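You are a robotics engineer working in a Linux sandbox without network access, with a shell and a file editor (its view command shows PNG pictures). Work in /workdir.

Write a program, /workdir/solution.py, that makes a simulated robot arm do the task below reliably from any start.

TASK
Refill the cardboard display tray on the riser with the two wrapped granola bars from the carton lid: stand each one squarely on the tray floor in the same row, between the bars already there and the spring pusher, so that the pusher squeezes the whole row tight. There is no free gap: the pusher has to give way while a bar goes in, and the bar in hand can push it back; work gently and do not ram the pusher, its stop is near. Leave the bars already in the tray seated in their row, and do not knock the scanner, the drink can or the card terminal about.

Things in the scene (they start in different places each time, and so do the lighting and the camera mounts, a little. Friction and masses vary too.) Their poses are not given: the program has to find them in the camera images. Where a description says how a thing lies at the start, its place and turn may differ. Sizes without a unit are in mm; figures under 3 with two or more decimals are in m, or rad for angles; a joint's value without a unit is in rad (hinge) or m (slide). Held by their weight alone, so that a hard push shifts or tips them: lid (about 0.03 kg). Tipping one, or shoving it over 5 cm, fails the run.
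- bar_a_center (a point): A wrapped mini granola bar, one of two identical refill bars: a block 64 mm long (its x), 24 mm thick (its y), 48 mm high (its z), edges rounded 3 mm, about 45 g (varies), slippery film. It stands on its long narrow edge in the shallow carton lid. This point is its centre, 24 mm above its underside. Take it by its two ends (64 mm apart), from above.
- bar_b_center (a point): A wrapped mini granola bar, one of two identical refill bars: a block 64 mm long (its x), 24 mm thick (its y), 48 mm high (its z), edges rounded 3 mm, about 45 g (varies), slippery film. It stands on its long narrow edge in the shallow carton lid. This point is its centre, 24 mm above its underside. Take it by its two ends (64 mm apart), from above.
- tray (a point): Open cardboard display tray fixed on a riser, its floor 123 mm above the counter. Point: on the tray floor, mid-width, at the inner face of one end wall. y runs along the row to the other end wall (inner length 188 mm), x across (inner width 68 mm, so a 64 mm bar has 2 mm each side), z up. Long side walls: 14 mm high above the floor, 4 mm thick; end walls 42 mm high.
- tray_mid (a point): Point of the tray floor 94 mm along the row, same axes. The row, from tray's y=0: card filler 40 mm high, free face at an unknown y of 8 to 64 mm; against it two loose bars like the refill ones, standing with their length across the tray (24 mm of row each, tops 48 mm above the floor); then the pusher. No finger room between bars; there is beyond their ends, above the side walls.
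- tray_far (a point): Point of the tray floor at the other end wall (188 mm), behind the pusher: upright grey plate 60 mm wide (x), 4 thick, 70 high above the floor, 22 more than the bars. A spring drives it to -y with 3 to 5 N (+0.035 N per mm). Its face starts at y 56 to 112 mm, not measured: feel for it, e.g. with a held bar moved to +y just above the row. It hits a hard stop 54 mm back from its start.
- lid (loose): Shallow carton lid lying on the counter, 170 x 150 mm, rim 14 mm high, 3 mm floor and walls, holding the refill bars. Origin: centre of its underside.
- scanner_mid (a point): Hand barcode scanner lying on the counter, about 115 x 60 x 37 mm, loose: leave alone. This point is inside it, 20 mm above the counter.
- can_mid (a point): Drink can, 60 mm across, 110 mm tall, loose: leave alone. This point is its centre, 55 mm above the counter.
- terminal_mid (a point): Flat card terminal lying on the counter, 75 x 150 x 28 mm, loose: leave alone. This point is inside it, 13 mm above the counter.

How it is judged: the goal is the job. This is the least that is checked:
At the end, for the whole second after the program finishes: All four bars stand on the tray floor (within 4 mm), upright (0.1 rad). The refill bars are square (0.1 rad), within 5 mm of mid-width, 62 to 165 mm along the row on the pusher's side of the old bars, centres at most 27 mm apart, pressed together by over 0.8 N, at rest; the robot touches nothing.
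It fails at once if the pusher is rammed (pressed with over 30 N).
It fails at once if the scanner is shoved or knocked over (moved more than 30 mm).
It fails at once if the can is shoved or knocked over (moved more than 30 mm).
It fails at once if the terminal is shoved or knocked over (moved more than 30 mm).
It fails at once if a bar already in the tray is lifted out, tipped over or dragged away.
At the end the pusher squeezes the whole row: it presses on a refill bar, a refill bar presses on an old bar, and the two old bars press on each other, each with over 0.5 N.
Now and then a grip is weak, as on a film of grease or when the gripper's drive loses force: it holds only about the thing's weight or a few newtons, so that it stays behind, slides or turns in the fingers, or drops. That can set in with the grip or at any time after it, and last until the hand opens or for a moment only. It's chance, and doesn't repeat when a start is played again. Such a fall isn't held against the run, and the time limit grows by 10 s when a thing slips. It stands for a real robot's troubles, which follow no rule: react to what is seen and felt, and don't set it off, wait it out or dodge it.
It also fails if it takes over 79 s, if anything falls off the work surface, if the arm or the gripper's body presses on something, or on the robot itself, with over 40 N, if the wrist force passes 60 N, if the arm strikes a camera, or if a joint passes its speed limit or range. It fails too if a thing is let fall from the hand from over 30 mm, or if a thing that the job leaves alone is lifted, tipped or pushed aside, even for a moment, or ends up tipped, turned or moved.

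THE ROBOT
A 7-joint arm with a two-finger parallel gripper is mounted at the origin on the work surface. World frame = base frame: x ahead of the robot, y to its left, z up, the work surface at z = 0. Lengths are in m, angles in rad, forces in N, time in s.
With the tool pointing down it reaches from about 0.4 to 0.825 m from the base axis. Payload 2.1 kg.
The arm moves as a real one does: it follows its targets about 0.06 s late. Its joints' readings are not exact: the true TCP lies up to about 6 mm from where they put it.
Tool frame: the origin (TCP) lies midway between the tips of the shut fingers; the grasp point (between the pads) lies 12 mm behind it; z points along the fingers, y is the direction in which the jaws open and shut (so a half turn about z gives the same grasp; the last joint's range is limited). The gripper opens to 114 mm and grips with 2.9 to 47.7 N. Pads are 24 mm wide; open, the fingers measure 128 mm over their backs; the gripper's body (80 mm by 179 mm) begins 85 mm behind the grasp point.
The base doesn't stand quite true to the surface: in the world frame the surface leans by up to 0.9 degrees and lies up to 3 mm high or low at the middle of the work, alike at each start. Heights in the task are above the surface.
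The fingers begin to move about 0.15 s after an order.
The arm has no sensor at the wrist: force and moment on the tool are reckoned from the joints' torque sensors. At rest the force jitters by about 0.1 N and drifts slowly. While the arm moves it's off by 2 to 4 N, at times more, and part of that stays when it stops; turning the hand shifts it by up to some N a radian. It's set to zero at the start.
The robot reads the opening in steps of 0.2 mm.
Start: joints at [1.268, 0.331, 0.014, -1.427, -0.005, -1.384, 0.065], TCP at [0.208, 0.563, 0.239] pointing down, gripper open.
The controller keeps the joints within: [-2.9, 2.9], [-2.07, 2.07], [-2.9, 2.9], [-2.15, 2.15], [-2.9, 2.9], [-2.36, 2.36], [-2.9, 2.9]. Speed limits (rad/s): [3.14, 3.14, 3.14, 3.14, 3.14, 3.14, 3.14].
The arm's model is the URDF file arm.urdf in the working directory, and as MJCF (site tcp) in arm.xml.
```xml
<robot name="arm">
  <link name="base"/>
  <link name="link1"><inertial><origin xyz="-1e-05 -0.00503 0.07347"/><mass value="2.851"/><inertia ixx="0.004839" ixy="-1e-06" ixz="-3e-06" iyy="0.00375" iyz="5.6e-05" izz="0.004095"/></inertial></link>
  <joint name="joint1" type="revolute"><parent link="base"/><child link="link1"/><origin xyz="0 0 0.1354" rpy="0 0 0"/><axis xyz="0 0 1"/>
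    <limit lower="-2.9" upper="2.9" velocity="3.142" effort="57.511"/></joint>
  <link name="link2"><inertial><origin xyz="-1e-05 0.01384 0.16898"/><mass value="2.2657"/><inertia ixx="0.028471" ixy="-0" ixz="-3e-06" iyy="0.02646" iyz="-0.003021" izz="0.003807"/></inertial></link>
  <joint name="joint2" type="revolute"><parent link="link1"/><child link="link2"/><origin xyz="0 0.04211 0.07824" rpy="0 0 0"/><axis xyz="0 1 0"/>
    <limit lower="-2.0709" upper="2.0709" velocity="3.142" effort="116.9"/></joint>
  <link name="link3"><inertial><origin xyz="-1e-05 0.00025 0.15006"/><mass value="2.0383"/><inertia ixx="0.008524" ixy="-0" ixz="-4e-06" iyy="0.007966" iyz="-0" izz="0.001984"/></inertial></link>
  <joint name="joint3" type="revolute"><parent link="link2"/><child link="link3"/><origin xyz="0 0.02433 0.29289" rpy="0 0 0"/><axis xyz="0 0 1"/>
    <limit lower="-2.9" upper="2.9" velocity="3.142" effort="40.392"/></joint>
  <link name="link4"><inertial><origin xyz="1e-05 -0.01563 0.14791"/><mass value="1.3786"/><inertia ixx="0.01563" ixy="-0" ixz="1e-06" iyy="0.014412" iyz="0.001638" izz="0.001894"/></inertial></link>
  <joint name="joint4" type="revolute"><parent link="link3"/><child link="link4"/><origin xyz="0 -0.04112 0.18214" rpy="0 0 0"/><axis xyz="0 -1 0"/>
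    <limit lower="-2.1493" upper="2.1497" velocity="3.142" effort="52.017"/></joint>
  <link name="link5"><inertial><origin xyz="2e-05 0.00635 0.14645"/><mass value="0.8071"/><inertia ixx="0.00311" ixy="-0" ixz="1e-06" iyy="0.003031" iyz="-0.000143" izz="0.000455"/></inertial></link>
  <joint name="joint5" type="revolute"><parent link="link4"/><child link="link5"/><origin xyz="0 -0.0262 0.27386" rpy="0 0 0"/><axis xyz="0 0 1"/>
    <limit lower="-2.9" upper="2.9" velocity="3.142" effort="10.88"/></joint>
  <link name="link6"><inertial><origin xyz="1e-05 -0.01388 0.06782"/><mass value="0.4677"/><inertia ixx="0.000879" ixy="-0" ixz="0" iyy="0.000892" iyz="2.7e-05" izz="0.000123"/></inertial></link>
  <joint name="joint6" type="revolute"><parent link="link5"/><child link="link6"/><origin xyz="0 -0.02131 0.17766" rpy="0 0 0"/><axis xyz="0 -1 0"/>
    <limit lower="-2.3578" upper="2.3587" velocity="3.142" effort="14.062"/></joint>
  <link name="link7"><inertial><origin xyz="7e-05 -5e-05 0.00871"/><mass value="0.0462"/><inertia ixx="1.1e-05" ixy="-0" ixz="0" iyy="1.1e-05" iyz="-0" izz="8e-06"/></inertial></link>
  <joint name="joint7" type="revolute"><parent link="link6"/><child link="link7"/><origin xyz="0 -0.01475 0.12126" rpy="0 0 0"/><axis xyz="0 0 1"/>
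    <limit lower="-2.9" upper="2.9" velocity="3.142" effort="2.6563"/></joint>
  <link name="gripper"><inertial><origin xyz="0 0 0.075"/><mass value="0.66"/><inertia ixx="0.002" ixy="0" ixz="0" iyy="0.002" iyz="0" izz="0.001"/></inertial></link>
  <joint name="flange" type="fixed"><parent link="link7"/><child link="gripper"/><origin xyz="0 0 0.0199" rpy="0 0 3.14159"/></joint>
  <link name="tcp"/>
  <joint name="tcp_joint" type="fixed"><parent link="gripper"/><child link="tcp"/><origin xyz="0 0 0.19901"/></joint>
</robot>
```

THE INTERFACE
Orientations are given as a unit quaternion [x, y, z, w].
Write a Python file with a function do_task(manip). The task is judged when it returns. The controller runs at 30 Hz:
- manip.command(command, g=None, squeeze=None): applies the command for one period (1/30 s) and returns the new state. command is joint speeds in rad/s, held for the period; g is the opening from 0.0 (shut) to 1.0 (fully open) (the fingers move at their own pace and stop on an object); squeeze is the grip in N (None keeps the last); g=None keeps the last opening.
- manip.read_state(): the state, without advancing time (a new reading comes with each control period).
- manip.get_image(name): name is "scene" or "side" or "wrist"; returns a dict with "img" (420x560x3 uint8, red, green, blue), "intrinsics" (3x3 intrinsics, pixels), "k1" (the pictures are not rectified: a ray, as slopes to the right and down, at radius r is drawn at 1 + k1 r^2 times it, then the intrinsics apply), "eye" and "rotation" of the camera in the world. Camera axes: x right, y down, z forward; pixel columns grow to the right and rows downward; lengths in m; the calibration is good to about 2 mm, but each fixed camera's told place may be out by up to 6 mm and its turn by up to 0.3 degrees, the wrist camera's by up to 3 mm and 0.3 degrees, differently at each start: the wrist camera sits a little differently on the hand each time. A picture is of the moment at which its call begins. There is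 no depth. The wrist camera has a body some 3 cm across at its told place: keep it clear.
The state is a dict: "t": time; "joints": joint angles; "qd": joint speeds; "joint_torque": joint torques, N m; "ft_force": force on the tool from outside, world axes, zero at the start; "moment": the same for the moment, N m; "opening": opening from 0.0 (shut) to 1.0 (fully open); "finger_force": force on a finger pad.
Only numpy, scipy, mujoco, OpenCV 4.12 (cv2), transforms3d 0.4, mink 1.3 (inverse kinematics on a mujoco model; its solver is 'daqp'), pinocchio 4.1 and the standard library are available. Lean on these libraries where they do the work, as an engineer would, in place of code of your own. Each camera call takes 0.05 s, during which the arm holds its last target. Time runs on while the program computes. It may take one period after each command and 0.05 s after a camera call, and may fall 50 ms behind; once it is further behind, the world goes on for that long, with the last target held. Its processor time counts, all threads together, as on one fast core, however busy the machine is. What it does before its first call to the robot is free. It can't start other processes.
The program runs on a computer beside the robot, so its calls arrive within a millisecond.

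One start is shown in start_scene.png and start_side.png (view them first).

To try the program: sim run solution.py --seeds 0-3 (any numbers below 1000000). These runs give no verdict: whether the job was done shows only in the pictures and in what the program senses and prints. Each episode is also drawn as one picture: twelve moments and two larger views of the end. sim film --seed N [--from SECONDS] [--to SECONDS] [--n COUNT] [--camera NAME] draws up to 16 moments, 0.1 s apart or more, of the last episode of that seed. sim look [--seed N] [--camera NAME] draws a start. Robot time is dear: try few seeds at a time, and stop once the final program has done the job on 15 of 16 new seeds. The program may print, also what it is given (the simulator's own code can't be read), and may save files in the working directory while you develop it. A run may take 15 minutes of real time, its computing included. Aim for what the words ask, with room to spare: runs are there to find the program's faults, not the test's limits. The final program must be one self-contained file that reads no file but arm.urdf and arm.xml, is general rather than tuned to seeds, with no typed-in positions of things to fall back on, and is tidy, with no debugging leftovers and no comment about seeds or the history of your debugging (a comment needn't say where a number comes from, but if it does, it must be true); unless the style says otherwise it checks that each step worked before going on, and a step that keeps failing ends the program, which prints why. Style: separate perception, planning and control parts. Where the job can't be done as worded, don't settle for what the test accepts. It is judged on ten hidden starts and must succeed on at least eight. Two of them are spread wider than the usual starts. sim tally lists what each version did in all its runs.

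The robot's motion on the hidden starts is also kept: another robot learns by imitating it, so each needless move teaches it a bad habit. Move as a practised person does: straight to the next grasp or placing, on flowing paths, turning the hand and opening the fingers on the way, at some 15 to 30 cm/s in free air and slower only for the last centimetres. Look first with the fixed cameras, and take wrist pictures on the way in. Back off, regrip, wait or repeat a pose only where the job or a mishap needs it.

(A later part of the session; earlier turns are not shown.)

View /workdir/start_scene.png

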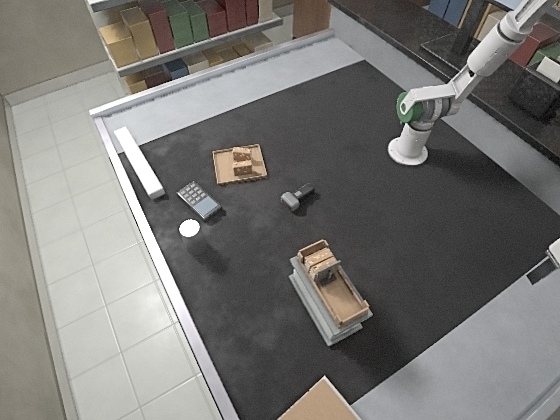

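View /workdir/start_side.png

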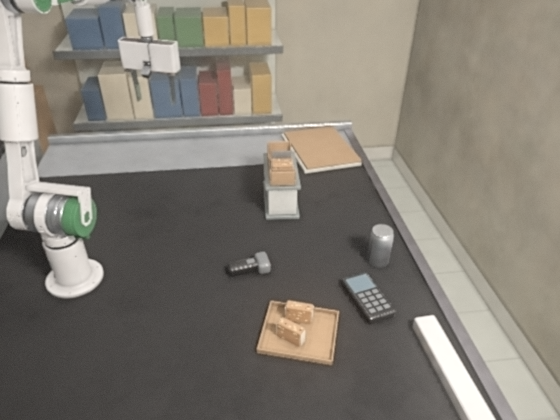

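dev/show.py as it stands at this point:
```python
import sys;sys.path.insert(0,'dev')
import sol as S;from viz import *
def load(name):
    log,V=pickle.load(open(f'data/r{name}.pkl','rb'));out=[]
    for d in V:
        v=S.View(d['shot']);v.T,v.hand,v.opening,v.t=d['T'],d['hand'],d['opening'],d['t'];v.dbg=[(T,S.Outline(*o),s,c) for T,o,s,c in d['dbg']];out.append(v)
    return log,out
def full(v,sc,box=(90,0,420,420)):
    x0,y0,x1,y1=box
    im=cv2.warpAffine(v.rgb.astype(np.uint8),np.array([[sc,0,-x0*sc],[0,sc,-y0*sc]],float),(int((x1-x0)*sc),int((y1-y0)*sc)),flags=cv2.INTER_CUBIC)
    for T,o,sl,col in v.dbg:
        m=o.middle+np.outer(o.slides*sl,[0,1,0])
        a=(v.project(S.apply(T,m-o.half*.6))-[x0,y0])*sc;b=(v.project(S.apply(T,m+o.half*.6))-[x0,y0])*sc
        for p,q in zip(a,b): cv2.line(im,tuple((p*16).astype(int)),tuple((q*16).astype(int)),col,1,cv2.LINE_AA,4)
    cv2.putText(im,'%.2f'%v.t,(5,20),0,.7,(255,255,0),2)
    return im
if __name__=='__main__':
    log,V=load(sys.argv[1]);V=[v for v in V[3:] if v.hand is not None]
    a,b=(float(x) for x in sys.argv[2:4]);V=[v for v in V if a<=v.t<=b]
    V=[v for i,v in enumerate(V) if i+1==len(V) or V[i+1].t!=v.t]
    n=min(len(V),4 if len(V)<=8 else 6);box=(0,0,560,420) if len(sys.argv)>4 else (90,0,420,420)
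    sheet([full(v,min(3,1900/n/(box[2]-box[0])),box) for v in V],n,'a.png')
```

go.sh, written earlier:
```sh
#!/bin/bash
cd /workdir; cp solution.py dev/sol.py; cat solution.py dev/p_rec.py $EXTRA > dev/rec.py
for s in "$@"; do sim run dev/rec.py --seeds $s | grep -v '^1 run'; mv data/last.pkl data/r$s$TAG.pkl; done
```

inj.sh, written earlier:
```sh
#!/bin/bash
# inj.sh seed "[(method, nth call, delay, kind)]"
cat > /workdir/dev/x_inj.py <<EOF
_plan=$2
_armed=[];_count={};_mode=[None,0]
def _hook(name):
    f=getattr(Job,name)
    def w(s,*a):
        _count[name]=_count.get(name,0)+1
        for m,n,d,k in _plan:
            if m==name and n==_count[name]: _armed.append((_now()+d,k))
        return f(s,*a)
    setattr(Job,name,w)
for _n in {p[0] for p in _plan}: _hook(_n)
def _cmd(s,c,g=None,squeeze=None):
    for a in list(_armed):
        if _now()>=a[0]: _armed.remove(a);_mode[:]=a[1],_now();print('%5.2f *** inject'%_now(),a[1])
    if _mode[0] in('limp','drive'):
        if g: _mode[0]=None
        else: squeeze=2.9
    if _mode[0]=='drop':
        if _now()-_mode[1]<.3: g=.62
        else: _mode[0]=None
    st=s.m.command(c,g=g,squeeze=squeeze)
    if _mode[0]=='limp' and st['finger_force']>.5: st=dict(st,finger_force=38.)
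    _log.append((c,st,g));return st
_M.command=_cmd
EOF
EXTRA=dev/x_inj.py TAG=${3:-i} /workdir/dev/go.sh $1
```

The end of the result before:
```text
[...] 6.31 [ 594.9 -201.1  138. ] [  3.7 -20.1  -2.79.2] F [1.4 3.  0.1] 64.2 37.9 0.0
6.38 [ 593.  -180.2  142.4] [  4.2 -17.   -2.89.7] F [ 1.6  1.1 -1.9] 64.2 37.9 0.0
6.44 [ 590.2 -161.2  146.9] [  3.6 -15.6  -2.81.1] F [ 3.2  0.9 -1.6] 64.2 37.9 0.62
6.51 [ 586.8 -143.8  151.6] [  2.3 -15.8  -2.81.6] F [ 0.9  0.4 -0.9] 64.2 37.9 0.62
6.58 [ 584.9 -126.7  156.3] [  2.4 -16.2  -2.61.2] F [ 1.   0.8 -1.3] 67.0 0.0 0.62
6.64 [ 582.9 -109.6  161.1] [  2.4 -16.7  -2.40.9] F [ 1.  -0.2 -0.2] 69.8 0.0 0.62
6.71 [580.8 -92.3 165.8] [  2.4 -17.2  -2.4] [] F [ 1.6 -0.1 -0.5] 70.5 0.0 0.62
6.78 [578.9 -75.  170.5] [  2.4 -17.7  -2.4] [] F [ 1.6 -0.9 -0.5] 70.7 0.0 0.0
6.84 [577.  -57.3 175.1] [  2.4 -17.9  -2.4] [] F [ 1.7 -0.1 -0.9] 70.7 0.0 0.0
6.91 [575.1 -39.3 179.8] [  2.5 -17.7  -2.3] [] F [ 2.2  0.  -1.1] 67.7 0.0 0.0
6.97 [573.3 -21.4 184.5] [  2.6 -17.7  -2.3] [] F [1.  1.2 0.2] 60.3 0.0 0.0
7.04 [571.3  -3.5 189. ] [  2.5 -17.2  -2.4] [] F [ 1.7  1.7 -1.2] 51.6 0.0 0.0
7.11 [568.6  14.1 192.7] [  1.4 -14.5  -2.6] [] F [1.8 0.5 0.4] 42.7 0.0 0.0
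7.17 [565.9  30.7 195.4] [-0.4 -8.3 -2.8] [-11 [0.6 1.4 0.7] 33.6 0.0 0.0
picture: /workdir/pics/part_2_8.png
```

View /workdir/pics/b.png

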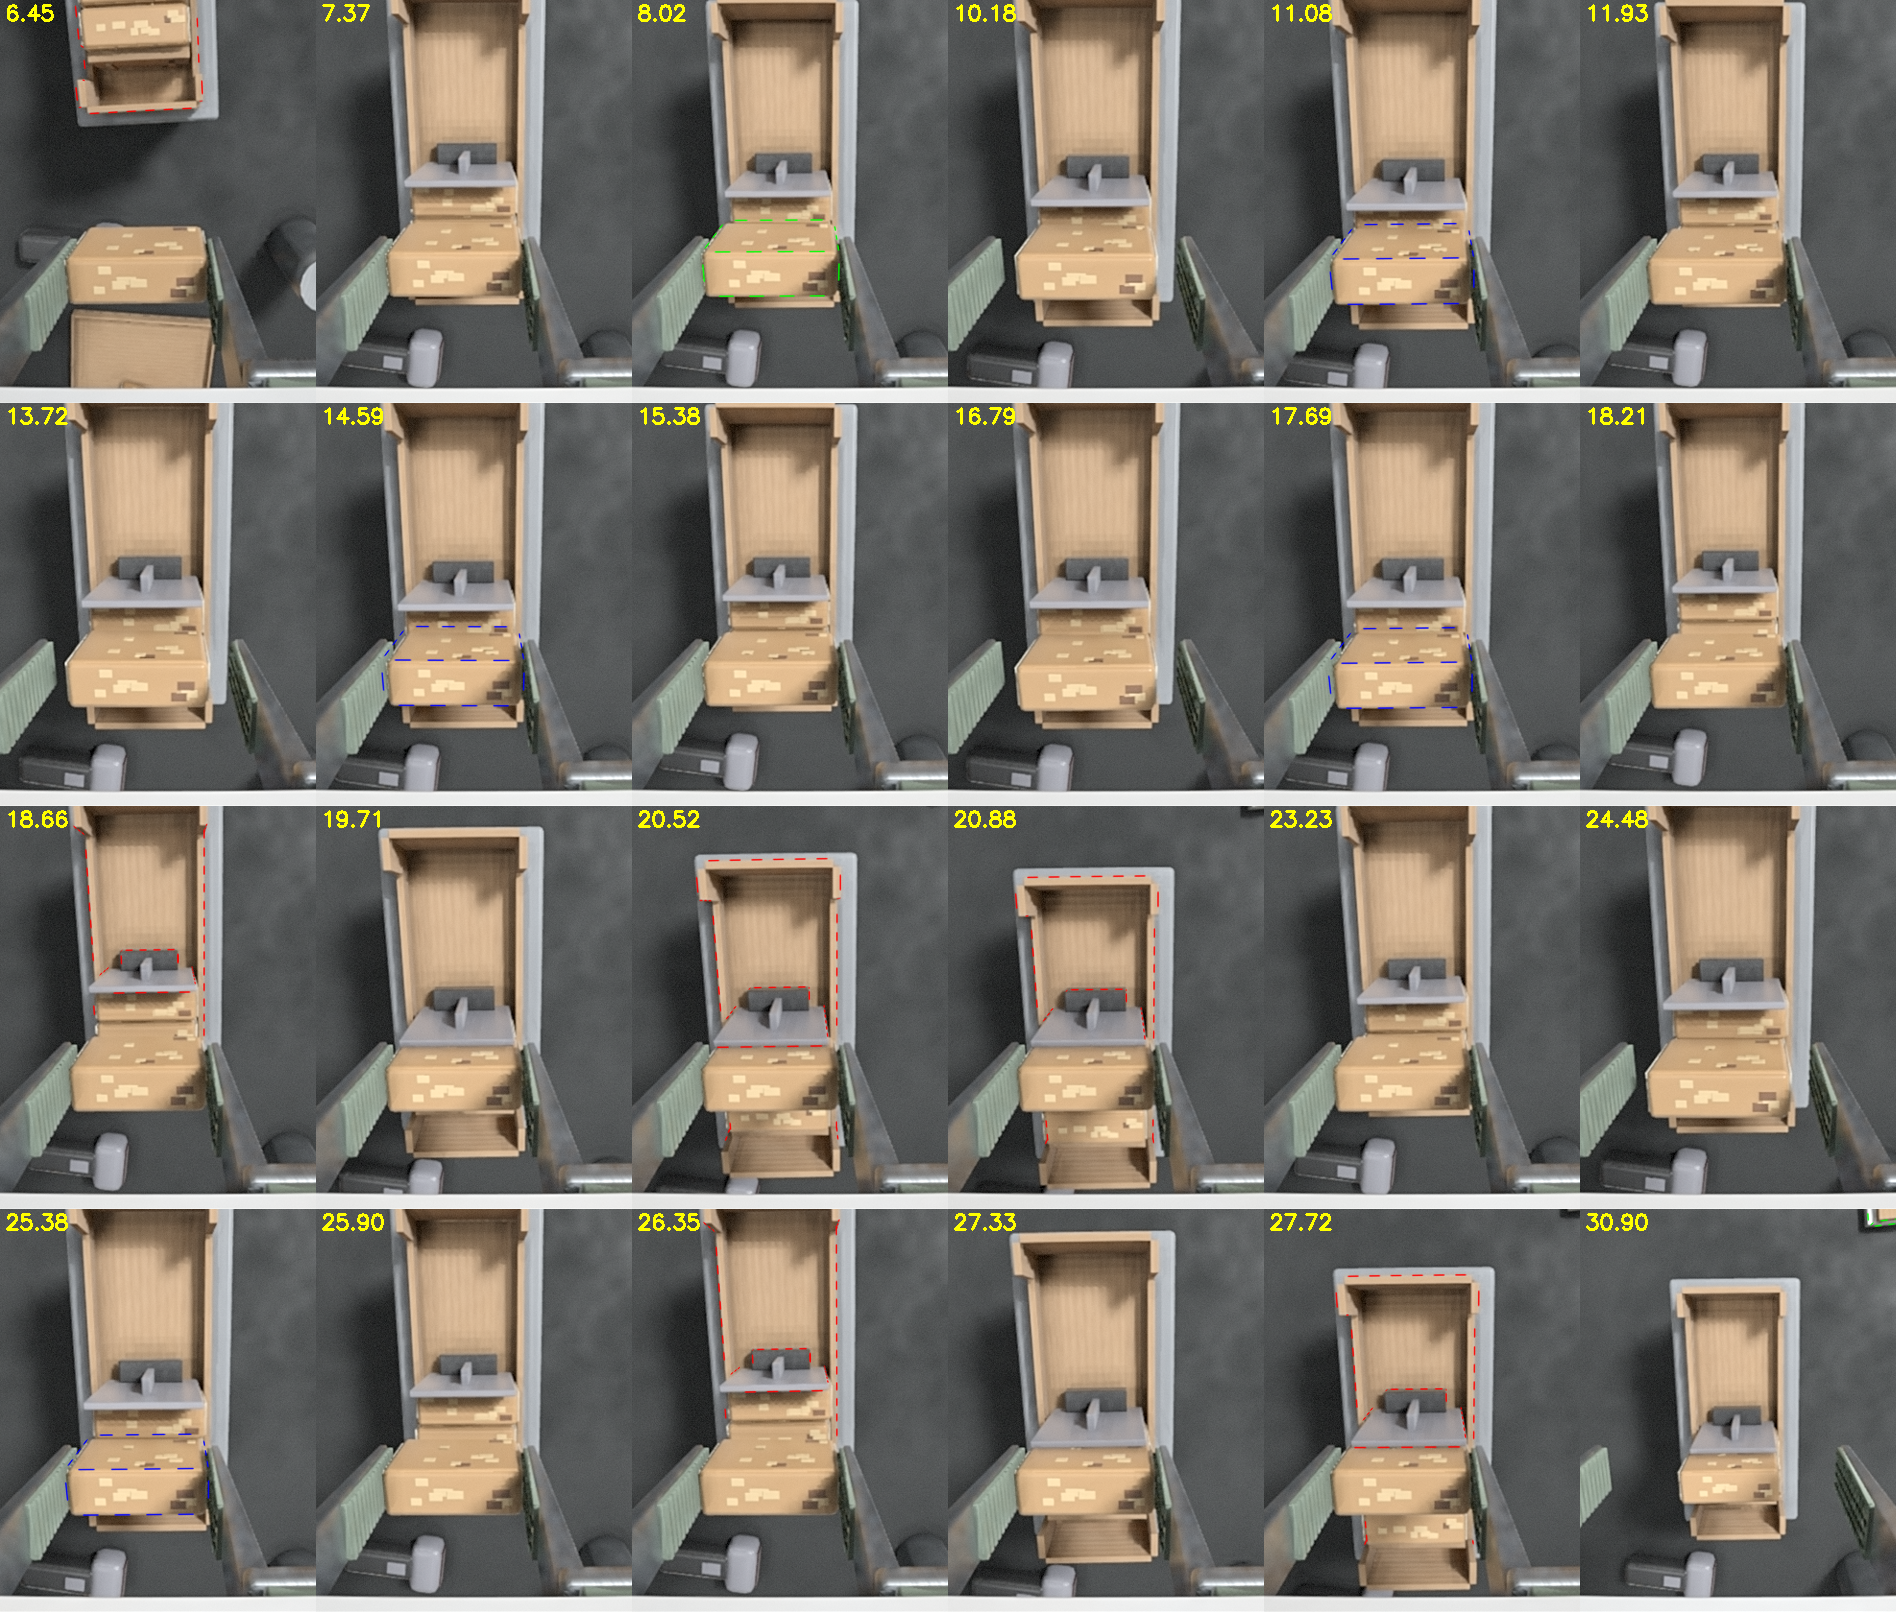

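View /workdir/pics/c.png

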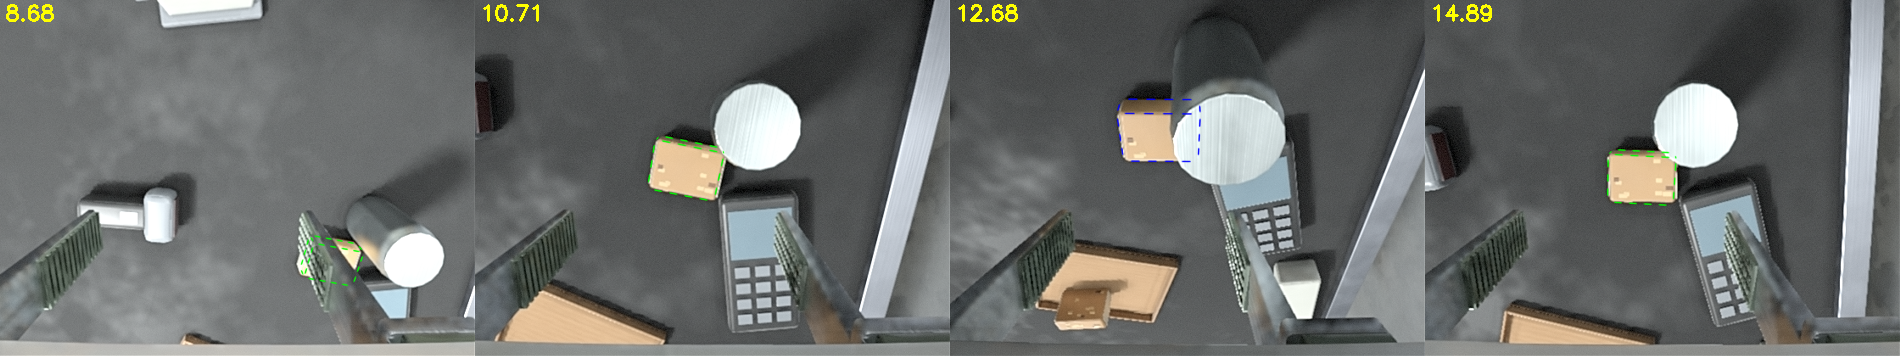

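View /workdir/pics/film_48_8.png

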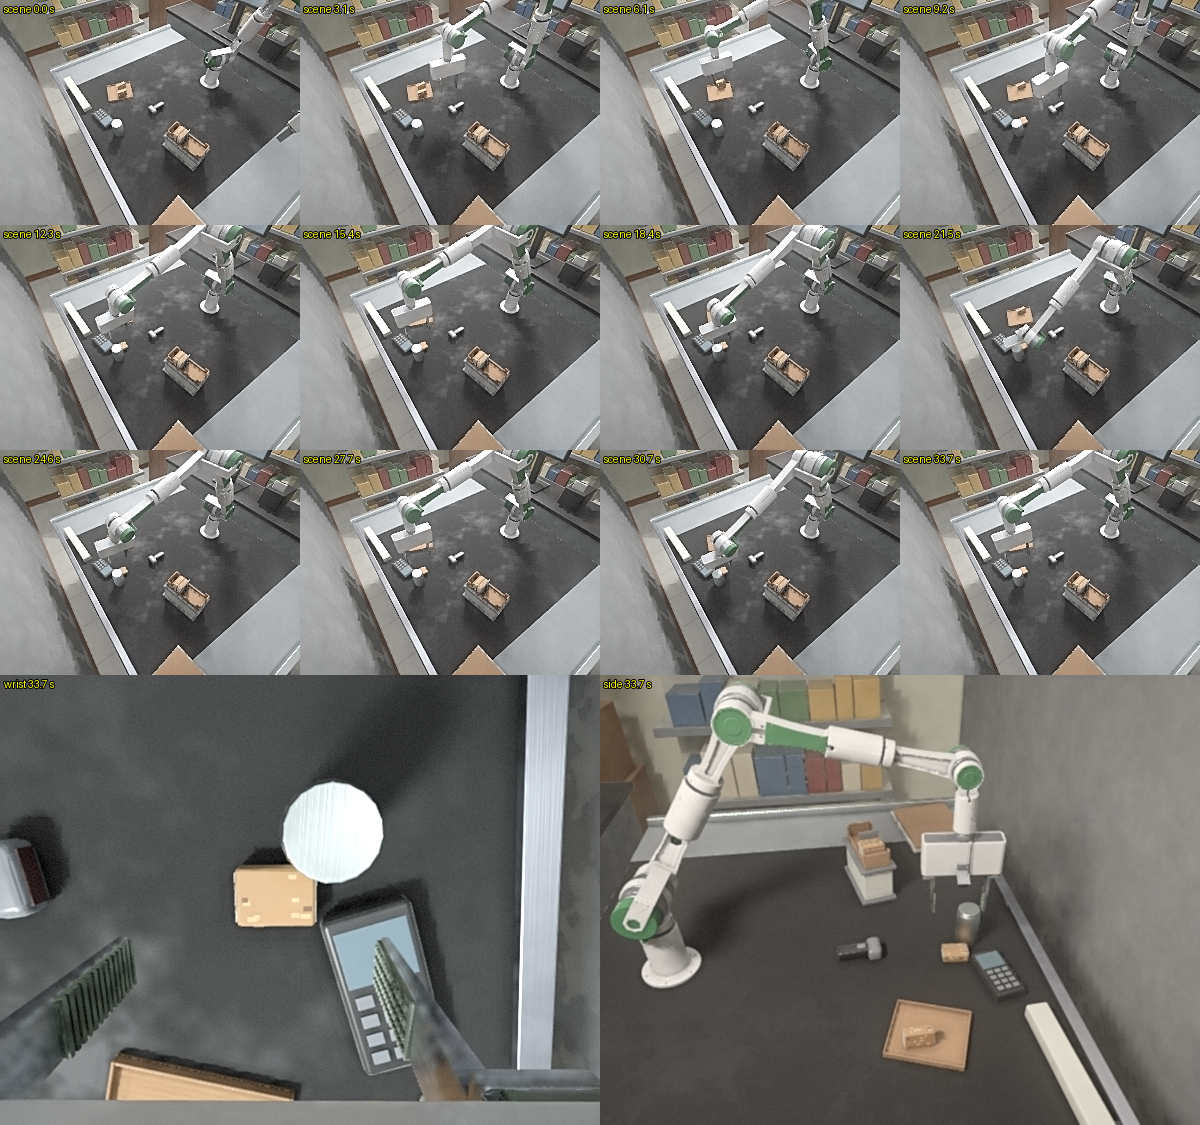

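```bash
cd /workdir; cat > dev/t14.py <<'E'
import sys,time;sys.path.insert(0,'dev')
from show import *
log,V=load('3i');V=[v for v in V if abs(v.t-30.9)<.1][1:]
sheet([crop(S,v,[.568,.25,.18],(h,h),300/h) for v,h in zip(V,(45,45,110))],3,'a.png')
for s in range(20):
    D=pickle.load(open(f'data/s{s}.pkl','rb'));V=[S.View(D['scene']),S.View(D['side'])];t=time.process_time()
    step=.005;g=S.level_grid((.55,0),(.35,.55),step,.11);r=np.linalg.norm(S.level_grid((0,0),(.045,.045),step,0),axis=-1)
    sc=[]
    for v in V:
        px=v.project(g);L=S.sample(np.log(v.smooth[...,2]+15)*1,px).astype(np.float32);tan=S.sample(v.tanness,px)
        inner=(r<.024).astype(np.float32);inner/=inner.sum();m=cv2.filter2D(L,-1,inner);sd=np.sqrt(np.maximum(cv2.filter2D(L*L,-1,inner)-m*m,0))
        a=S.heading(S.level_grid((0,0),(.045,.045),step,0).transpose(2,0,1));o=[]
        for k in range(8):
            ring=((r>.033)&(r<.044)&(abs(S.wrap(a-k*np.pi/4))<np.pi/8+.01)).astype(np.float32);o.append(m-cv2.filter2D(L,-1,ring/ring.sum()))
        sc.append(cv2.dilate((np.sort(o,0)[1:5].mean(0)-sd-cv2.filter2D(tan,-1,inner))*v.inside(px),np.ones((3,3))))
    m=np.min(sc,0);i=np.unravel_index(m.argmax(),m.shape);m2=m.copy();m2[np.linalg.norm(g-g[i],axis=-1)<.06]=-1
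    print(s,g[i][:2],round(m.max(),2),round(m2.max(),2),round(time.process_time()-t,3))
E
python dev/t14.py
```

View /workdir/pics/a.png

```text
0 [ 0.765 -0.005] 0.67 0.07 0.045
1 [0.725 0.02 ] 0.5 0.03 0.038
2 [0.745 0.08 ] 0.8 0.11 0.039
3 [0.73 0.03] 0.73 0.08 0.038
4 [0.74 0.06] 0.55 0.05 0.04
5 [ 0.785 -0.01 ] 0.64 0.05 0.038
6 [ 0.76  -0.025] 0.72 0.12 0.038
7 [ 0.755 -0.005] 0.59 0.01 0.039
8 [ 0.755 -0.02 ] 0.49 0.05 0.038
9 [0.75  0.035] 0.52 0.03 0.038
10 [0.765 0.04 ] 0.49 0.01 0.038
11 [ 0.77  -0.025] 0.47 0.07 0.038
12 [0.78 0.07] 0.62 0.02 0.038
13 [0.745 0.02 ] 0.91 0.03 0.037
14 [0.785 0.075] 0.64 0.09 0.041
15 [0.77 0.03] 0.48 0.08 0.038
16 [0.74  0.055] 0.38 0.02 0.039
17 [0.75 0.07] 0.64 0.03 0.038
18 [0.715 0.01 ] 0.75 0.01 0.038
19 [ 0.775 -0.005] 0.65 0.1 0.038
```

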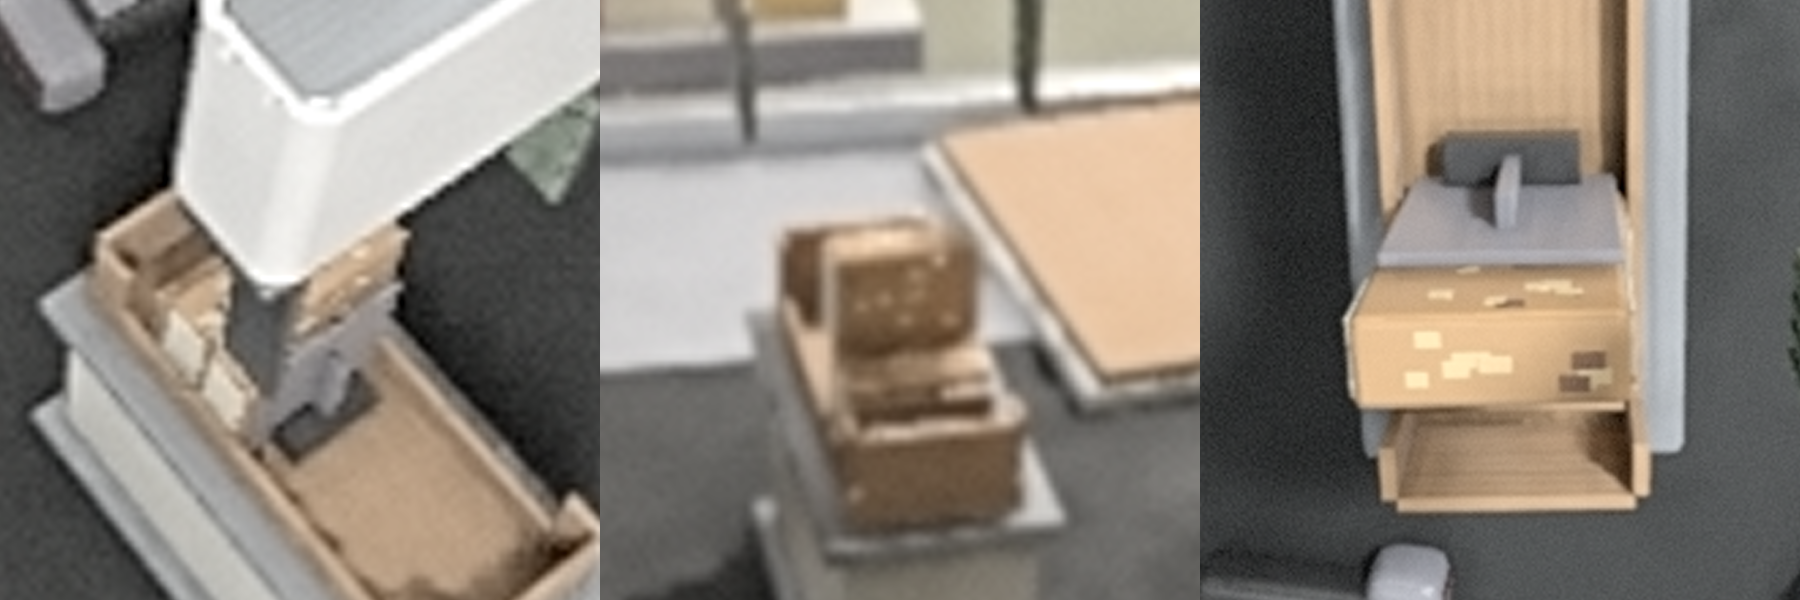

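```bash
cd /workdir && wc -l solution.py && sed -n 1,520p solution.py
```

```bash
cd /workdir && sed -n 520,1200p solution.py
```

```bash
cd /workdir && cat dev/p_rec.py dev/go.sh dev/inj.sh dev/t14.py dev/t13.py dev/ed.py; sim tally
```

```text
1361 solution.py
"""Refill a spring-pusher display tray with the two granola bars from a carton lid.

Each bar is taken by its ends, brought in just above the row, used to press the pusher back by a
little more than its own thickness, and lowered into the gap until the tray floor is felt.

Parts: perception (box models fitted to the pictures), planning (poses to hand targets and routes),
control (overlapping smooth strokes through inverse kinematics) and the job, which ties them together.
Lengths are in m, angles in rad, forces in N.
"""
from collections import deque, namedtuple
from dataclasses import dataclass
from functools import cache, cached_property
from itertools import product

import cv2
import mink
import mujoco
import numpy as np
from numpy.linalg import inv, norm
from scipy.spatial.transform import Rotation

cv2.setNumThreads(1)

MM = 1e-3
BAR = np.array([64, 24, 48]) * MM
BAR_ROUNDING = 3 * MM
LID = np.array([170, 150, 14]) * MM
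LID_FLOOR = 3 * MM
TRAY_FLOOR = 123 * MM
TRAY_LENGTH = 188 * MM
PUSHER_START = (56 * MM, 112 * MM)
PUSHER_HEIGHT = 70 * MM
FULL_OPENING = 114 * MM


# ================================================================================== geometry

def pose(position=(0, 0, 0), rotation=np.eye(3)):
    T = np.eye(4)
    T[:3, :3], T[:3, 3] = rotation, position
    return T


def turn(axis, angle):
    return Rotation.from_rotvec(np.eye(3)["xyz".index(axis)] * angle).as_matrix()


def apply(T, points):
    return np.asarray(points) @ T[:3, :3].T + T[:3, 3]


def heading(vector):
    return np.arctan2(vector[1], vector[0])


def wrap(angle):
    return (angle + np.pi) % (2 * np.pi) - np.pi


def unit(vectors):
    return vectors / (norm(vectors, axis=-1, keepdims=True) + 1e-12)


def level_grid(centre, half, step, z):
    """A rows x columns x 3 array of points on a level plane."""
    xs, ys = (c + step * np.arange(-round(h / step), round(h / step) + 1) for c, h in zip(centre, half))
    return np.dstack([*np.meshgrid(xs, ys), np.full((len(ys), len(xs)), z)])


GREY, TAN, GREEN, IGNORED = range(4)


class Solid:
    """Boxes at a pose. A box is (x0, x1, y0, y1, z0, z1 in mm, colour, whether it slides with the pusher)."""

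    def __init__(self, T, boxes):
        boxes = np.array(boxes, float)
        self.T = T
        self.low, self.high = boxes[:, 0:6:2] * MM, boxes[:, 1:6:2] * MM
        self.colour, self.slides = boxes[:, 6].astype(int), boxes[:, 7]

    def cast(self, eye, rays):
        """Distance to, and colour of, the first box along each ray."""
        origin = apply(inv(self.T), eye)
        step = 1 / (rays @ self.T[:3, :3] + 1e-12)
        near, far = -np.inf, np.inf
        for k in range(3):
            a = np.outer(step[:, k], self.low[:, k] - origin[k])
            b = np.outer(step[:, k], self.high[:, k] - origin[k])
            near, far = np.maximum(near, np.minimum(a, b)), np.minimum(far, np.maximum(a, b))
        near = np.where((near < far) & (near > 0), near, np.inf)
        return near.min(1), self.colour[near.argmin(1)]

    def clearance(self, points):
        """Each point's distance from the nearest box, negative inside."""
        local = apply(inv(self.T), points)[..., None, :]
        beyond = np.maximum(self.low - local, local - self.high)
        return (norm(np.maximum(beyond, 0), axis=-1) + np.minimum(beyond.max(-1), 0)).min(-1)

    def edges(self, spacing):
        """The boxes' edges in short pieces: middles, half-length vectors, outward signs, box numbers."""
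        pieces = []
        for (box, (low, high)), axis in product(enumerate(zip(self.low, self.high)), range(3)):
            length = high[axis] - low[axis]
            count = round(length / spacing)
            for signs in product((1, -1), repeat=2) if count else ():
                rows = np.zeros((count, 10))
                rows[:, 6 + (axis + 1) % 3], rows[:, 6 + (axis + 2) % 3] = signs
                rows[:, :3] = (low + high + rows[0, 6:9] * (high - low)) / 2
                rows[:, axis] = low[axis] + (np.arange(count) + 0.5) * length / count
                rows[:, 3 + axis], rows[:, 9] = 0.4 * length / count, box
                pieces.append(rows)
        pieces = np.vstack(pieces)
        return pieces[:, :3], pieces[:, 3:6], pieces[:, 6:9], pieces[:, 9].astype(int)


def cast(solids, eye, points):
    """Distance and colour of what the eye sees in the direction of each point."""
    rays = unit(points - eye)
    depth, colour = np.full(len(rays), np.inf), np.full(len(rays), GREY)
    for solid in solids:
        d, c = solid.cast(eye, rays)
        depth, colour = np.minimum(depth, d), np.where(d < depth, c, colour)
    return depth, colour


def block(T, size, colour):
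    x, y, z = np.asarray(size) / MM / 2
    return Solid(T, [(-x, x, -y, y, -z, z, colour, 0)])


def row_boxes(pusher, bars):
    """The pusher's plate and foot, and the bars before it."""
    y = pusher / MM
    return [(-30, 30, y, y + 4, 1, 70, GREY, 1), (-20, 20, y + 4, y + 16, 0, 6, GREY, 1),
            (-32, 32, y - 24 * bars, y, 0, 47, TAN, 0)]


def tray_solid(T, extra=()):
    """Floor, end walls, side walls and corner posts of the tray."""
    boxes = [(-38, 38, -4, 192, -3, 0, TAN, 0), (-34, 34, -4, 0, 0, 42, TAN, 0), (-34, 34, 188, 192, 0, 42, TAN, 0)]
    for x in (-38, 34):
        boxes += [(x, x + 4, 0, 188, 0, 14, TAN, 0),
                  (x, x + 4, 0, 16, 14, 42, TAN, 0), (x, x + 4, 172, 188, 14, 42, TAN, 0)]
    return Solid(T, [*boxes, *extra])


def riser_solid(T):
    return Solid(T, [(-54, 54, -20, 208, -123, -3, GREY, 0)])


def lid_solid(T):
    return block(T @ pose((0, 0, LID[2] / 2)), LID, TAN)


def lid_rim(T):
    x, y, z = LID / MM / (2, 2, 1)
    return Solid(T, [(-x, x, a, a + 3, 0, z, TAN, 0) for a in (-y, y - 3)]
                 + [(a, a + 3, -y, y, 0, z, TAN, 0) for a in (-x, x - 3)])


def hand_solid(T, opening, pad=IGNORED, metal=IGNORED):
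    """Pads, fingers and body of the gripper as the wrist camera sees them."""
    y = opening / MM / 2
    return Solid(T, [(-11.5, 11.5, y, y + 1.5, -60, -1, pad, 0), (-11.5, 11.5, -y - 1.5, -y, -60, -1, pad, 0),
                     (-12, 12, y + 1.5, y + 7, -90, 0, metal, 0), (-12, 12, -y - 7, -y - 1.5, -90, 0, metal, 0),
                     (-14, 14, -90, 90, -135, -90, IGNORED, 0), (-40, 40, -90, 90, -160, -135, IGNORED, 0)])


def standard_grip(held):
    """The same pose of a bar in the hand, with its x axis named to run along the jaws' y."""
    return held if held[1, 0] > 0 else held @ pose(rotation=np.diag((-1, -1, 1)))


@dataclass
class Scene:
    """What is known of the things on the counter."""
    tray: np.ndarray
    pusher: float       # place of the pusher's face along the tray while it rests on the row
    lid: np.ndarray
    waiting: list       # poses, in the lid's frame, of the bars not yet fetched
    row: int = 2        # bars in the tray

    def in_tray(self, point):
        return apply(inv(self.tray), point)

    def filled_tray(self):
        return tray_solid(self.tray, row_boxes(self.pusher, self.row))

    def waiting_solids(self, margin=0.0):
        return [block(self.lid @ bar, BAR + 2 * margin, IGNORED) for bar in self.waiting]


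# ================================================================================ perception

# Brightness, warmth and yellowness, scaled so that each counts about alike at an edge.
EDGE_CHANNELS = np.array([(0, 1, 0), (1.5, 0, -1.5), (-4, 8, -4)], np.float32).T


class View:
    """A picture with its camera; a wrist picture also has the hand's pose and opening."""

    def __init__(self, shot):
        self.rgb = shot["img"].astype(np.float32)
        self.size = np.array(self.rgb.shape[1::-1])
        self.K, self.k1 = np.asarray(shot["intrinsics"]), shot["k1"]
        self.T = pose(shot["eye"], Rotation.from_quat(shot["rotation"]).as_matrix())
        self.hand = self.opening = None

    @property
    def eye(self):
        return self.T[:3, 3]

    @property
    def gripper(self):
        return [] if self.hand is None else [hand_solid(self.hand, self.opening)]

    def project(self, points):
        local = (points - self.eye) @ self.T[:3, :3]
        slopes = np.clip(local[..., :2] / np.maximum(local[..., 2:], 1e-3), -1.2, 1.2)
        slopes = slopes * (1 + self.k1 * (slopes ** 2).sum(-1, keepdims=True))
        return slopes * np.diag(self.K)[:2] + self.K[:2, 2]

    def inside(self, pixels, margin=2):
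        return ((pixels > margin) & (pixels < self.size - 1 - margin)).all(-1)

    @cached_property
    def smooth(self):
        return cv2.GaussianBlur(self.rgb, (0, 0), 0.7)

    @cached_property
    def channels(self):
        return self.smooth @ EDGE_CHANNELS

    @cached_property
    def flecks(self):
        """Detail of about the size of the bars' flecks, without the shading."""
        return np.tanh((self.channels - cv2.GaussianBlur(self.channels, (0, 0), 4)) / 20)

    @cached_property
    def tanness(self):
        """0 on the counter and on grey things, 1 on cardboard and on bars."""
        red, _, blue = cv2.split(self.smooth)
        warmth = (red - blue) / (red + blue + 20)
        return np.clip((warmth - np.percentile(warmth[::4, ::4], 35) - 0.04) / 0.08, 0, 1)


def sample(image, pixels):
    return cv2.remap(image, pixels.astype(np.float32), None, cv2.INTER_LINEAR, borderMode=cv2.BORDER_REPLICATE)


# ---- fitting outlines to edges

Outline = namedtuple("Outline", "middle half side slides")
Fit = namedtuple("Fit", "T slide support")


def tan_edge(gradient, side):
    return side[:, None] * (gradient[..., 0] - gradient[..., 2]) / 8


def green_edge(gradient, side):
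    return side[:, None] * (gradient[..., 1] - (gradient[..., 0] + gradient[..., 2]) / 2) / 1.5


def any_edge(gradient, _):
    return norm(gradient @ EDGE_CHANNELS, axis=-1) / 14


def colour_outline(view, solid, others, colour, spacing):
    """Visible edge pieces of a solid that have the given colour on just one side."""
    middle, half, _, box = solid.edges(spacing)
    solids, world = [solid, *others], apply(solid.T, middle)
    distance = norm(world - view.eye, axis=1)
    seen = (cast(solids, view.eye, world)[0] > distance - 0.5 * MM) & view.inside(view.project(world), 4)
    middle, half, box, world, distance = (a[seen] for a in (middle, half, box, world, distance))
    along = half @ solid.T[:3, :3].T
    across = unit(np.cross(along, world - view.eye)) * (distance / view.K[0, 0])[:, None]
    probes = np.array([[world + s * 0.2 * across, world + s * 2.5 * across + along, world + s * 2.5 * across - along]
                       for s in (1, -1)])
    colours = cast(solids, view.eye, probes.reshape(-1, 3))[1].reshape(2, 3, len(world))
    has, lacks = (colours == colour).all(1), (colours != colour).all(1)
    side = (has[0] & lacks[1]).astype(float) - (has[1] & lacks[0])
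    keep = (side != 0) & (colours != IGNORED).all((0, 1))
    return Outline(middle[keep], half[keep], side[keep], solid.slides[box[keep]])


def nearest_edges(view, centre, along, normal, side, response, reach):
    """For each piece of outline, the offset in pixels of the likeliest edge beside it, and its strength."""
    offsets = np.arange(-reach - 2, reach + 2.25, 0.5)
    pixels = (centre[:, None, None] + np.linspace(-1, 1, 7)[:, None, None] * along[:, None, None]
              + offsets[:, None] * normal[:, None, None])
    profiles = sample(view.smooth, pixels.reshape(len(centre), -1, 2)).reshape(len(centre), 7, -1, 3).mean(1)
    strength, offsets = response(profiles[:, 2:] - profiles[:, :-2], side), offsets[1:-1]
    inner = strength[:, 1:-1]
    peaks = (inner >= strength[:, 2:]) & (inner >= strength[:, :-2])
    best = (inner * peaks * np.exp(-0.5 * (offsets[1:-1] / reach) ** 2)).argmax(1) + 1
    before, peak, after = (strength[np.arange(len(best)), best + k] for k in (-1, 0, 1))
    fraction = 0.25 * (after - before) / np.maximum(2 * peak - before - after, 1e-6)
    return offsets[best] + np.clip(fraction, -0.5, 0.5), peak


def fit_outline(view, T, outline, response, spread, reaches):
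    """Move a pose until its outline lies on the picture's edges (robust Gauss-Newton).

    spread: how far the pose may be out, as shift (3), turn (3) and slide along y, in its own frame.
    reaches: the search distance in pixels for each round.
    The support of the result is the share of the outline that found an edge.
    """
    if len(outline.middle) < 4:
        return Fit(T, 0.0, 0.0)
    moves = np.zeros((len(outline.middle), 7, 3))
    moves[:, :3], moves[:, 3:6], moves[:, 6, 1] = np.eye(3), np.cross(np.eye(3), outline.middle[:, None]), outline.slides
    x, stiffness, now = np.zeros(7), np.maximum(spread, 1e-7) ** -2, T
    for reach in reaches:
        world = apply(now, outline.middle + x[6] * moves[:, 6])
        centre = view.project(world)
        along = view.project(world + outline.half @ now[:3, :3].T) - centre
        normal = unit(np.c_[along[:, 1], -along[:, 0]])
        error, strength = nearest_edges(view, centre, along, normal, outline.side, response, reach)
        nudged = view.project(world[:, None] + 1e-4 * moves @ now[:3, :3].T)
        J = ((nudged - centre[:, None]) * normal[:, None]).sum(-1) / 1e-4
        step = np.zeros(7)
        for scale in (reach / 2, reach / 4, reach / 4):
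            weight = (np.clip(strength, 0, 1) / (1 + ((error - J @ step) / scale) ** 2) / 0.6) ** 2
            step = np.linalg.solve(J.T @ (weight[:, None] * J) + np.diag(stiffness), J.T @ (weight * error) - stiffness * x)
        x += step
        now = T @ pose(x[:3], Rotation.from_rotvec(x[3:6]).as_matrix())
    return Fit(now, x[6], float(np.mean((abs(error - J @ step) < 1.3) & (strength > 0.35))))


def wrist_camera_shift(view):
    """How far the wrist camera sits from its told place, in the hand's frame, judged by the finger pads."""
    outline = colour_outline(view, hand_solid(view.hand, view.opening, GREEN, GREY), [], GREEN, 12 * MM)
    outline = Outline(*(a[outline.middle[:, 2] > -52 * MM] for a in outline))
    fit = fit_outline(view, view.hand, outline, green_edge, [2 * MM] * 3 + [0] * 4, (9, 6, 4, 3, 3))
    return -(inv(view.hand) @ fit.T)[:3, 3] if fit.support > 0.5 else np.zeros(3)


def fit_level(view, solid):
    """Fit a cardboard thing's place and yaw in a fixed camera's picture."""
    outline = colour_outline(view, solid, [], TAN, 16 * MM)
    return fit_outline(view, solid.T, outline, tan_edge, [0.02, 0.02, 0, 0, 0, 0.2, 0], (7, 4, 2))


def fit_lid(view, T, others):
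    outline = colour_outline(view, lid_solid(T), [*view.gripper, *others], TAN, 17 * MM)
    fit = fit_outline(view, lid_solid(T).T, outline, tan_edge, [0.01, 0.01, 0.005, 0, 0, 0.05, 0], (24, 14, 8, 4, 3))
    return fit._replace(T=fit.T @ pose((0, 0, -LID[2] / 2)))


def fit_tray(view, T, pusher, bars, others=(), rough=False):
    """Fit the tray and its pusher in a wrist picture; the slide of the result is the pusher's place."""
    stages = [([0.01, 0.01, 0, 0, 0, 0.05, 0.003], (26, 16, 9))] if rough else []
    stages.append(([0.004, 0.004, 0 if rough else 0.003, 0, 0, 0.02, 0.003], (12, 7, 4, 3, 3)))
    for spread, reaches in stages:
        outline = colour_outline(view, tray_solid(T, row_boxes(pusher, bars)), [*view.gripper, *others], TAN, 11 * MM)
        fit = fit_outline(view, T, outline, tan_edge, spread, reaches)
        T, pusher = fit.T, pusher + fit.slide
    return Fit(T, pusher, fit.support)


def pusher_agreement(view, tray, places, bars):
    """For each place, how well the grey patch in the tray agrees with the pusher standing there."""
    strip = apply(tray, level_grid((0, TRAY_LENGTH / 2), (0.02, 0.09), 3 * MM, 45 * MM).reshape(-1, 3))
    pixels = view.project(strip)
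    clear = view.inside(pixels) & np.isinf(cast(view.gripper, view.eye, strip)[0])
    grey = (0.6 - sample(view.tanness, pixels[None])[0]) * clear
    sights = (cast([Solid(tray, row_boxes(place, bars))], view.eye, strip) for place in places)
    return np.array([grey[np.isfinite(depth) & (colour == GREY)].sum() for depth, colour in sights])


# ---- bars

@cache
def bar_edges(spacing):
    """Edge pieces of the box that lies one rounding radius inside a bar's tan wrapper."""
    return block(pose(), BAR - (0.8 * MM, 0, 0) - 2 * BAR_ROUNDING, TAN).edges(spacing)


def bar_outline(view, T, others=(), spacing=14 * MM, creases=True):
    """Silhouette and creases of a bar with rounded edges."""
    middle, half, signs, _ = bar_edges(spacing)
    sight = unit(apply(inv(T), view.eye) - middle)
    faces = (signs * sight > 0.12).sum(1)
    rim = unit(np.cross(half, sight))
    rim *= np.sign((rim * signs).sum(1))[:, None]
    middle = middle + BAR_ROUNDING * np.where(faces[:, None] == 2, unit(signs), rim)
    world = apply(T, middle)
    keep = (faces == 1) | (creases & (faces == 2))
    keep &= view.inside(view.project(world), 4)
    if others:
        keep &= cast(others, view.eye, world)[0] > norm(world - view.eye, axis=1) - 2 * MM
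    return Outline(middle[keep], half[keep], np.zeros(keep.sum()), signs[keep, 1])


class EdgeMap:
    """Direction and saturated strength of a picture's edges around a point, whatever their colours."""

    FACE_SPOTS = np.array([*product(np.linspace(-0.8, 0.8, 5), (-1, 1), (-0.6, 0, 0.6)),
                           *product(np.linspace(-0.8, 0.8, 9), (-0.45, 0.45), (-1, 1))])

    def __init__(self, view, centre, radius):
        self.view = view
        scale, middle = view.K[0, 0] / norm(centre - view.eye), view.project(centre)
        self.corner = np.clip(middle - scale * radius, 0, view.size - 9).astype(int)
        (x0, y0), (x1, y1) = self.corner, np.clip(middle + scale * radius, self.corner + 9, view.size).astype(int)
        gx, gy = (cv2.Sobel(view.channels[y0:y1, x0:x1], cv2.CV_32F, *order, scale=1 / 8) for order in ((1, 0), (0, 1)))
        xx, yy, xy = ((a * b) @ np.ones(3, np.float32) for a, b in ((gx, gx), (gy, gy), (gx, gy)))
        noise = 12 * np.percentile((xx + yy)[::2, ::2], 30) + 2
        field = np.dstack([xx - yy, 2 * xy, xx + yy]) / (xx + yy + noise)[..., None]
        self.field = cv2.GaussianBlur(field.astype(np.float32), (0, 0), max(0.5, scale * MM))

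    def bar_scores(self, R, centres):
        """How much the picture looks like a bar turned by R, with edges along its outline and flecks
        on its faces, at each of some neighbouring centres."""
        view, T = self.view, pose(centres.mean(0), R)
        outline = bar_outline(view, T, spacing=8 * MM)
        if len(outline.middle) < 8:
            return np.zeros(len(centres))
        edge = view.project(apply(T, outline.middle))
        along = view.project(apply(T, outline.middle + outline.half)) - edge
        length, angle = norm(along, axis=1), 2 * heading(along.T)
        facing = np.trunc(self.FACE_SPOTS) @ unit(apply(inv(T), view.eye)) > 0.2
        spots = view.project(apply(T, self.FACE_SPOTS[facing] * BAR / 2))
        weights = np.zeros((len(edge) + len(spots), 3), np.float32)
        weights[:len(edge), :2] = -np.c_[np.cos(angle), np.sin(angle)] * (length / length.sum())[:, None]
        weights[len(edge):, 2] = 0.5 / max(len(spots), 1)
        pixels = (view.project(centres) - view.project(T[:3, 3]) - self.corner)[:, None] + np.vstack([edge, spots])
        found = cv2.remap(self.field, pixels.astype(np.float32), None, cv2.INTER_LINEAR)
        return found.reshape(len(centres), -1) @ weights.ravel()


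Sighting = namedtuple("Sighting", "T score")


def best_bars(maps, rotations, centres, count=1):
    """The rotations and centres, some way apart, that look most like a bar in all the edge maps together."""
    centres = centres.reshape(-1, 3)
    scores = np.array([np.mean([edges.bar_scores(R, centres) for edges in maps], axis=0) for R in rotations])
    found = []
    for _ in range(count):
        i, j = np.unravel_index(scores.argmax(), scores.shape)
        found.append(Sighting(pose(centres[j], rotations[i]), float(scores[i, j])))
        scores[:, norm(centres - centres[j], axis=1) < 8 * MM] = -1
    return found


def face_patch(axis, sign, margin, step):
    """Rows of points, each along the bar's length, on one of its four long faces."""
    across = np.arange(margin - BAR[3 - axis] / 2, BAR[3 - axis] / 2 - margin, step)
    basis = np.eye(3)
    return (np.linspace(-0.027, 0.027, 28)[:, None] * basis[0] + across[:, None, None] * basis[3 - axis]
            + sign * BAR[axis] / 2 * basis[axis])


def sharpen_yaw(view, T, margin, limit):
    """Turn a resting bar to where the streaks along its upper face add up most sharply."""
    up = 1 + np.argmax(abs(T[2, 1:3]))
    patch = face_patch(up, np.sign(T[2, up]), margin, 0.4 * MM)
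    options = [pose(T[:3, 3], turn("z", yaw) @ T[:3, :3]) for yaw in np.linspace(-limit, limit, 33)]
    profiles = np.array([sample(view.channels, view.project(apply(option, patch))).mean(1) for option in options])
    sharpness = (np.diff(profiles, axis=1) ** 2).sum((1, 2))
    return options[np.convolve(sharpness, [1, 2, 1], "same").argmax()]


def refine_bar(view, T, reach):
    """Exact place and yaw of a resting bar whose place is known to within reach."""
    rotations = [turn("z", yaw) @ T[:3, :3] for yaw in np.radians(np.arange(-15, 16, 3))]
    centres = level_grid(T[:2, 3], (reach, reach), 1.5 * MM, T[2, 3])
    T, score = best_bars([EdgeMap(view, T[:3, 3], 0.07)], rotations, centres)[0]
    T = sharpen_yaw(view, T, -2 * MM, 0.14)
    level = 2 * MM * (1 - abs(T[2, :3]))
    fit = fit_outline(view, T, bar_outline(view, T, view.gripper), any_edge, [*level, 0, 0, 0, 0.5 * MM], (4, 3, 3))
    return Sighting(fit.T, score)


class HeldBar:
    """The bar in the hand: its pose there, and its flecks in the picture taken as it was gripped."""

    def __init__(self, view, expected):
        """The pads centre the bar; how askew it is shows in the opening, which way in the picture."""
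        along = view.hand[:3, 1]
        centre = expected[:3, 3] + along * np.dot(view.hand[:3, 3] - expected[:3, 3], along)
        squared = turn("z", wrap(2 * (heading(along) - heading(expected[:3, 0]))) / 2) @ expected[:3, :3]
        askew = max(view.opening - BAR[0], 0.2 * MM) / (BAR[1] - 2 * BAR_ROUNDING)
        T = sharpen_yaw(view, pose(centre, squared), MM, askew)
        across = 2 * MM * (1 - abs(T[2, :3])) * (0.2, 1, 1)
        T = fit_outline(view, T, bar_outline(view, T, view.gripper), any_edge, [*across, 0, 0, 0, 0.5 * MM], (7, 5, 3)).T
        self.pose = standard_grip(inv(view.hand) @ T)
        T = view.hand @ self.pose
        faces = [(face_patch(axis, sign, 4.5 * MM, MM).reshape(-1, 3), sign * np.eye(3)[axis])
                 for axis, sign in product((1, 2), (-1, 1))]
        points = np.vstack([patch for patch, _ in faces])
        normals = np.vstack([np.broadcast_to(normal, patch.shape) for patch, normal in faces])
        facing = (normals * unit(apply(inv(T), view.eye) - points)).sum(1) > 0.33
        looks = sample(view.flecks, view.project(apply(T, points))[None])[0]
        telling = np.argsort(-norm(looks, axis=1) * facing)[:400]
        self.points, self.normals, self.looks = points[telling], normals[telling], looks[telling]

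    def likeness(self, view, R, centres):
        """Correlation of the flecks with the picture, for a rotation and some centres in the hand's frame."""
        T = view.hand @ pose(centres.mean(0), R)
        facing = (self.normals * unit(apply(inv(T), view.eye) - self.points)).sum(1) > 0.2
        if facing.sum() < 30:
            return np.zeros(len(centres))
        found = sample(view.flecks, view.project(apply(view.hand, centres[:, None] + self.points[facing] @ R.T)))
        found, looks = found.reshape(len(centres), -1), self.looks[facing].ravel()
        return unit(found) @ unit(looks) * facing.mean() ** 0.1

    def has_moved(self, view):
        """Whether the flecks have left their place in the wrist picture."""
        shifts = np.arange(-8, 8.1, 0.25) * MM
        likeness = self.likeness(view, self.pose[:3, :3], self.pose[:3, 3] + np.outer(shifts, (1, 0, 0)))
        return likeness.max() < 0.35 or abs(shifts[likeness.argmax()]) > 1.1 * MM

    def follow(self, view):
        """Find the bar again after it has slid or turned between the pads."""
        edges = EdgeMap(view, view.hand[:3, 3], 0.07)
```

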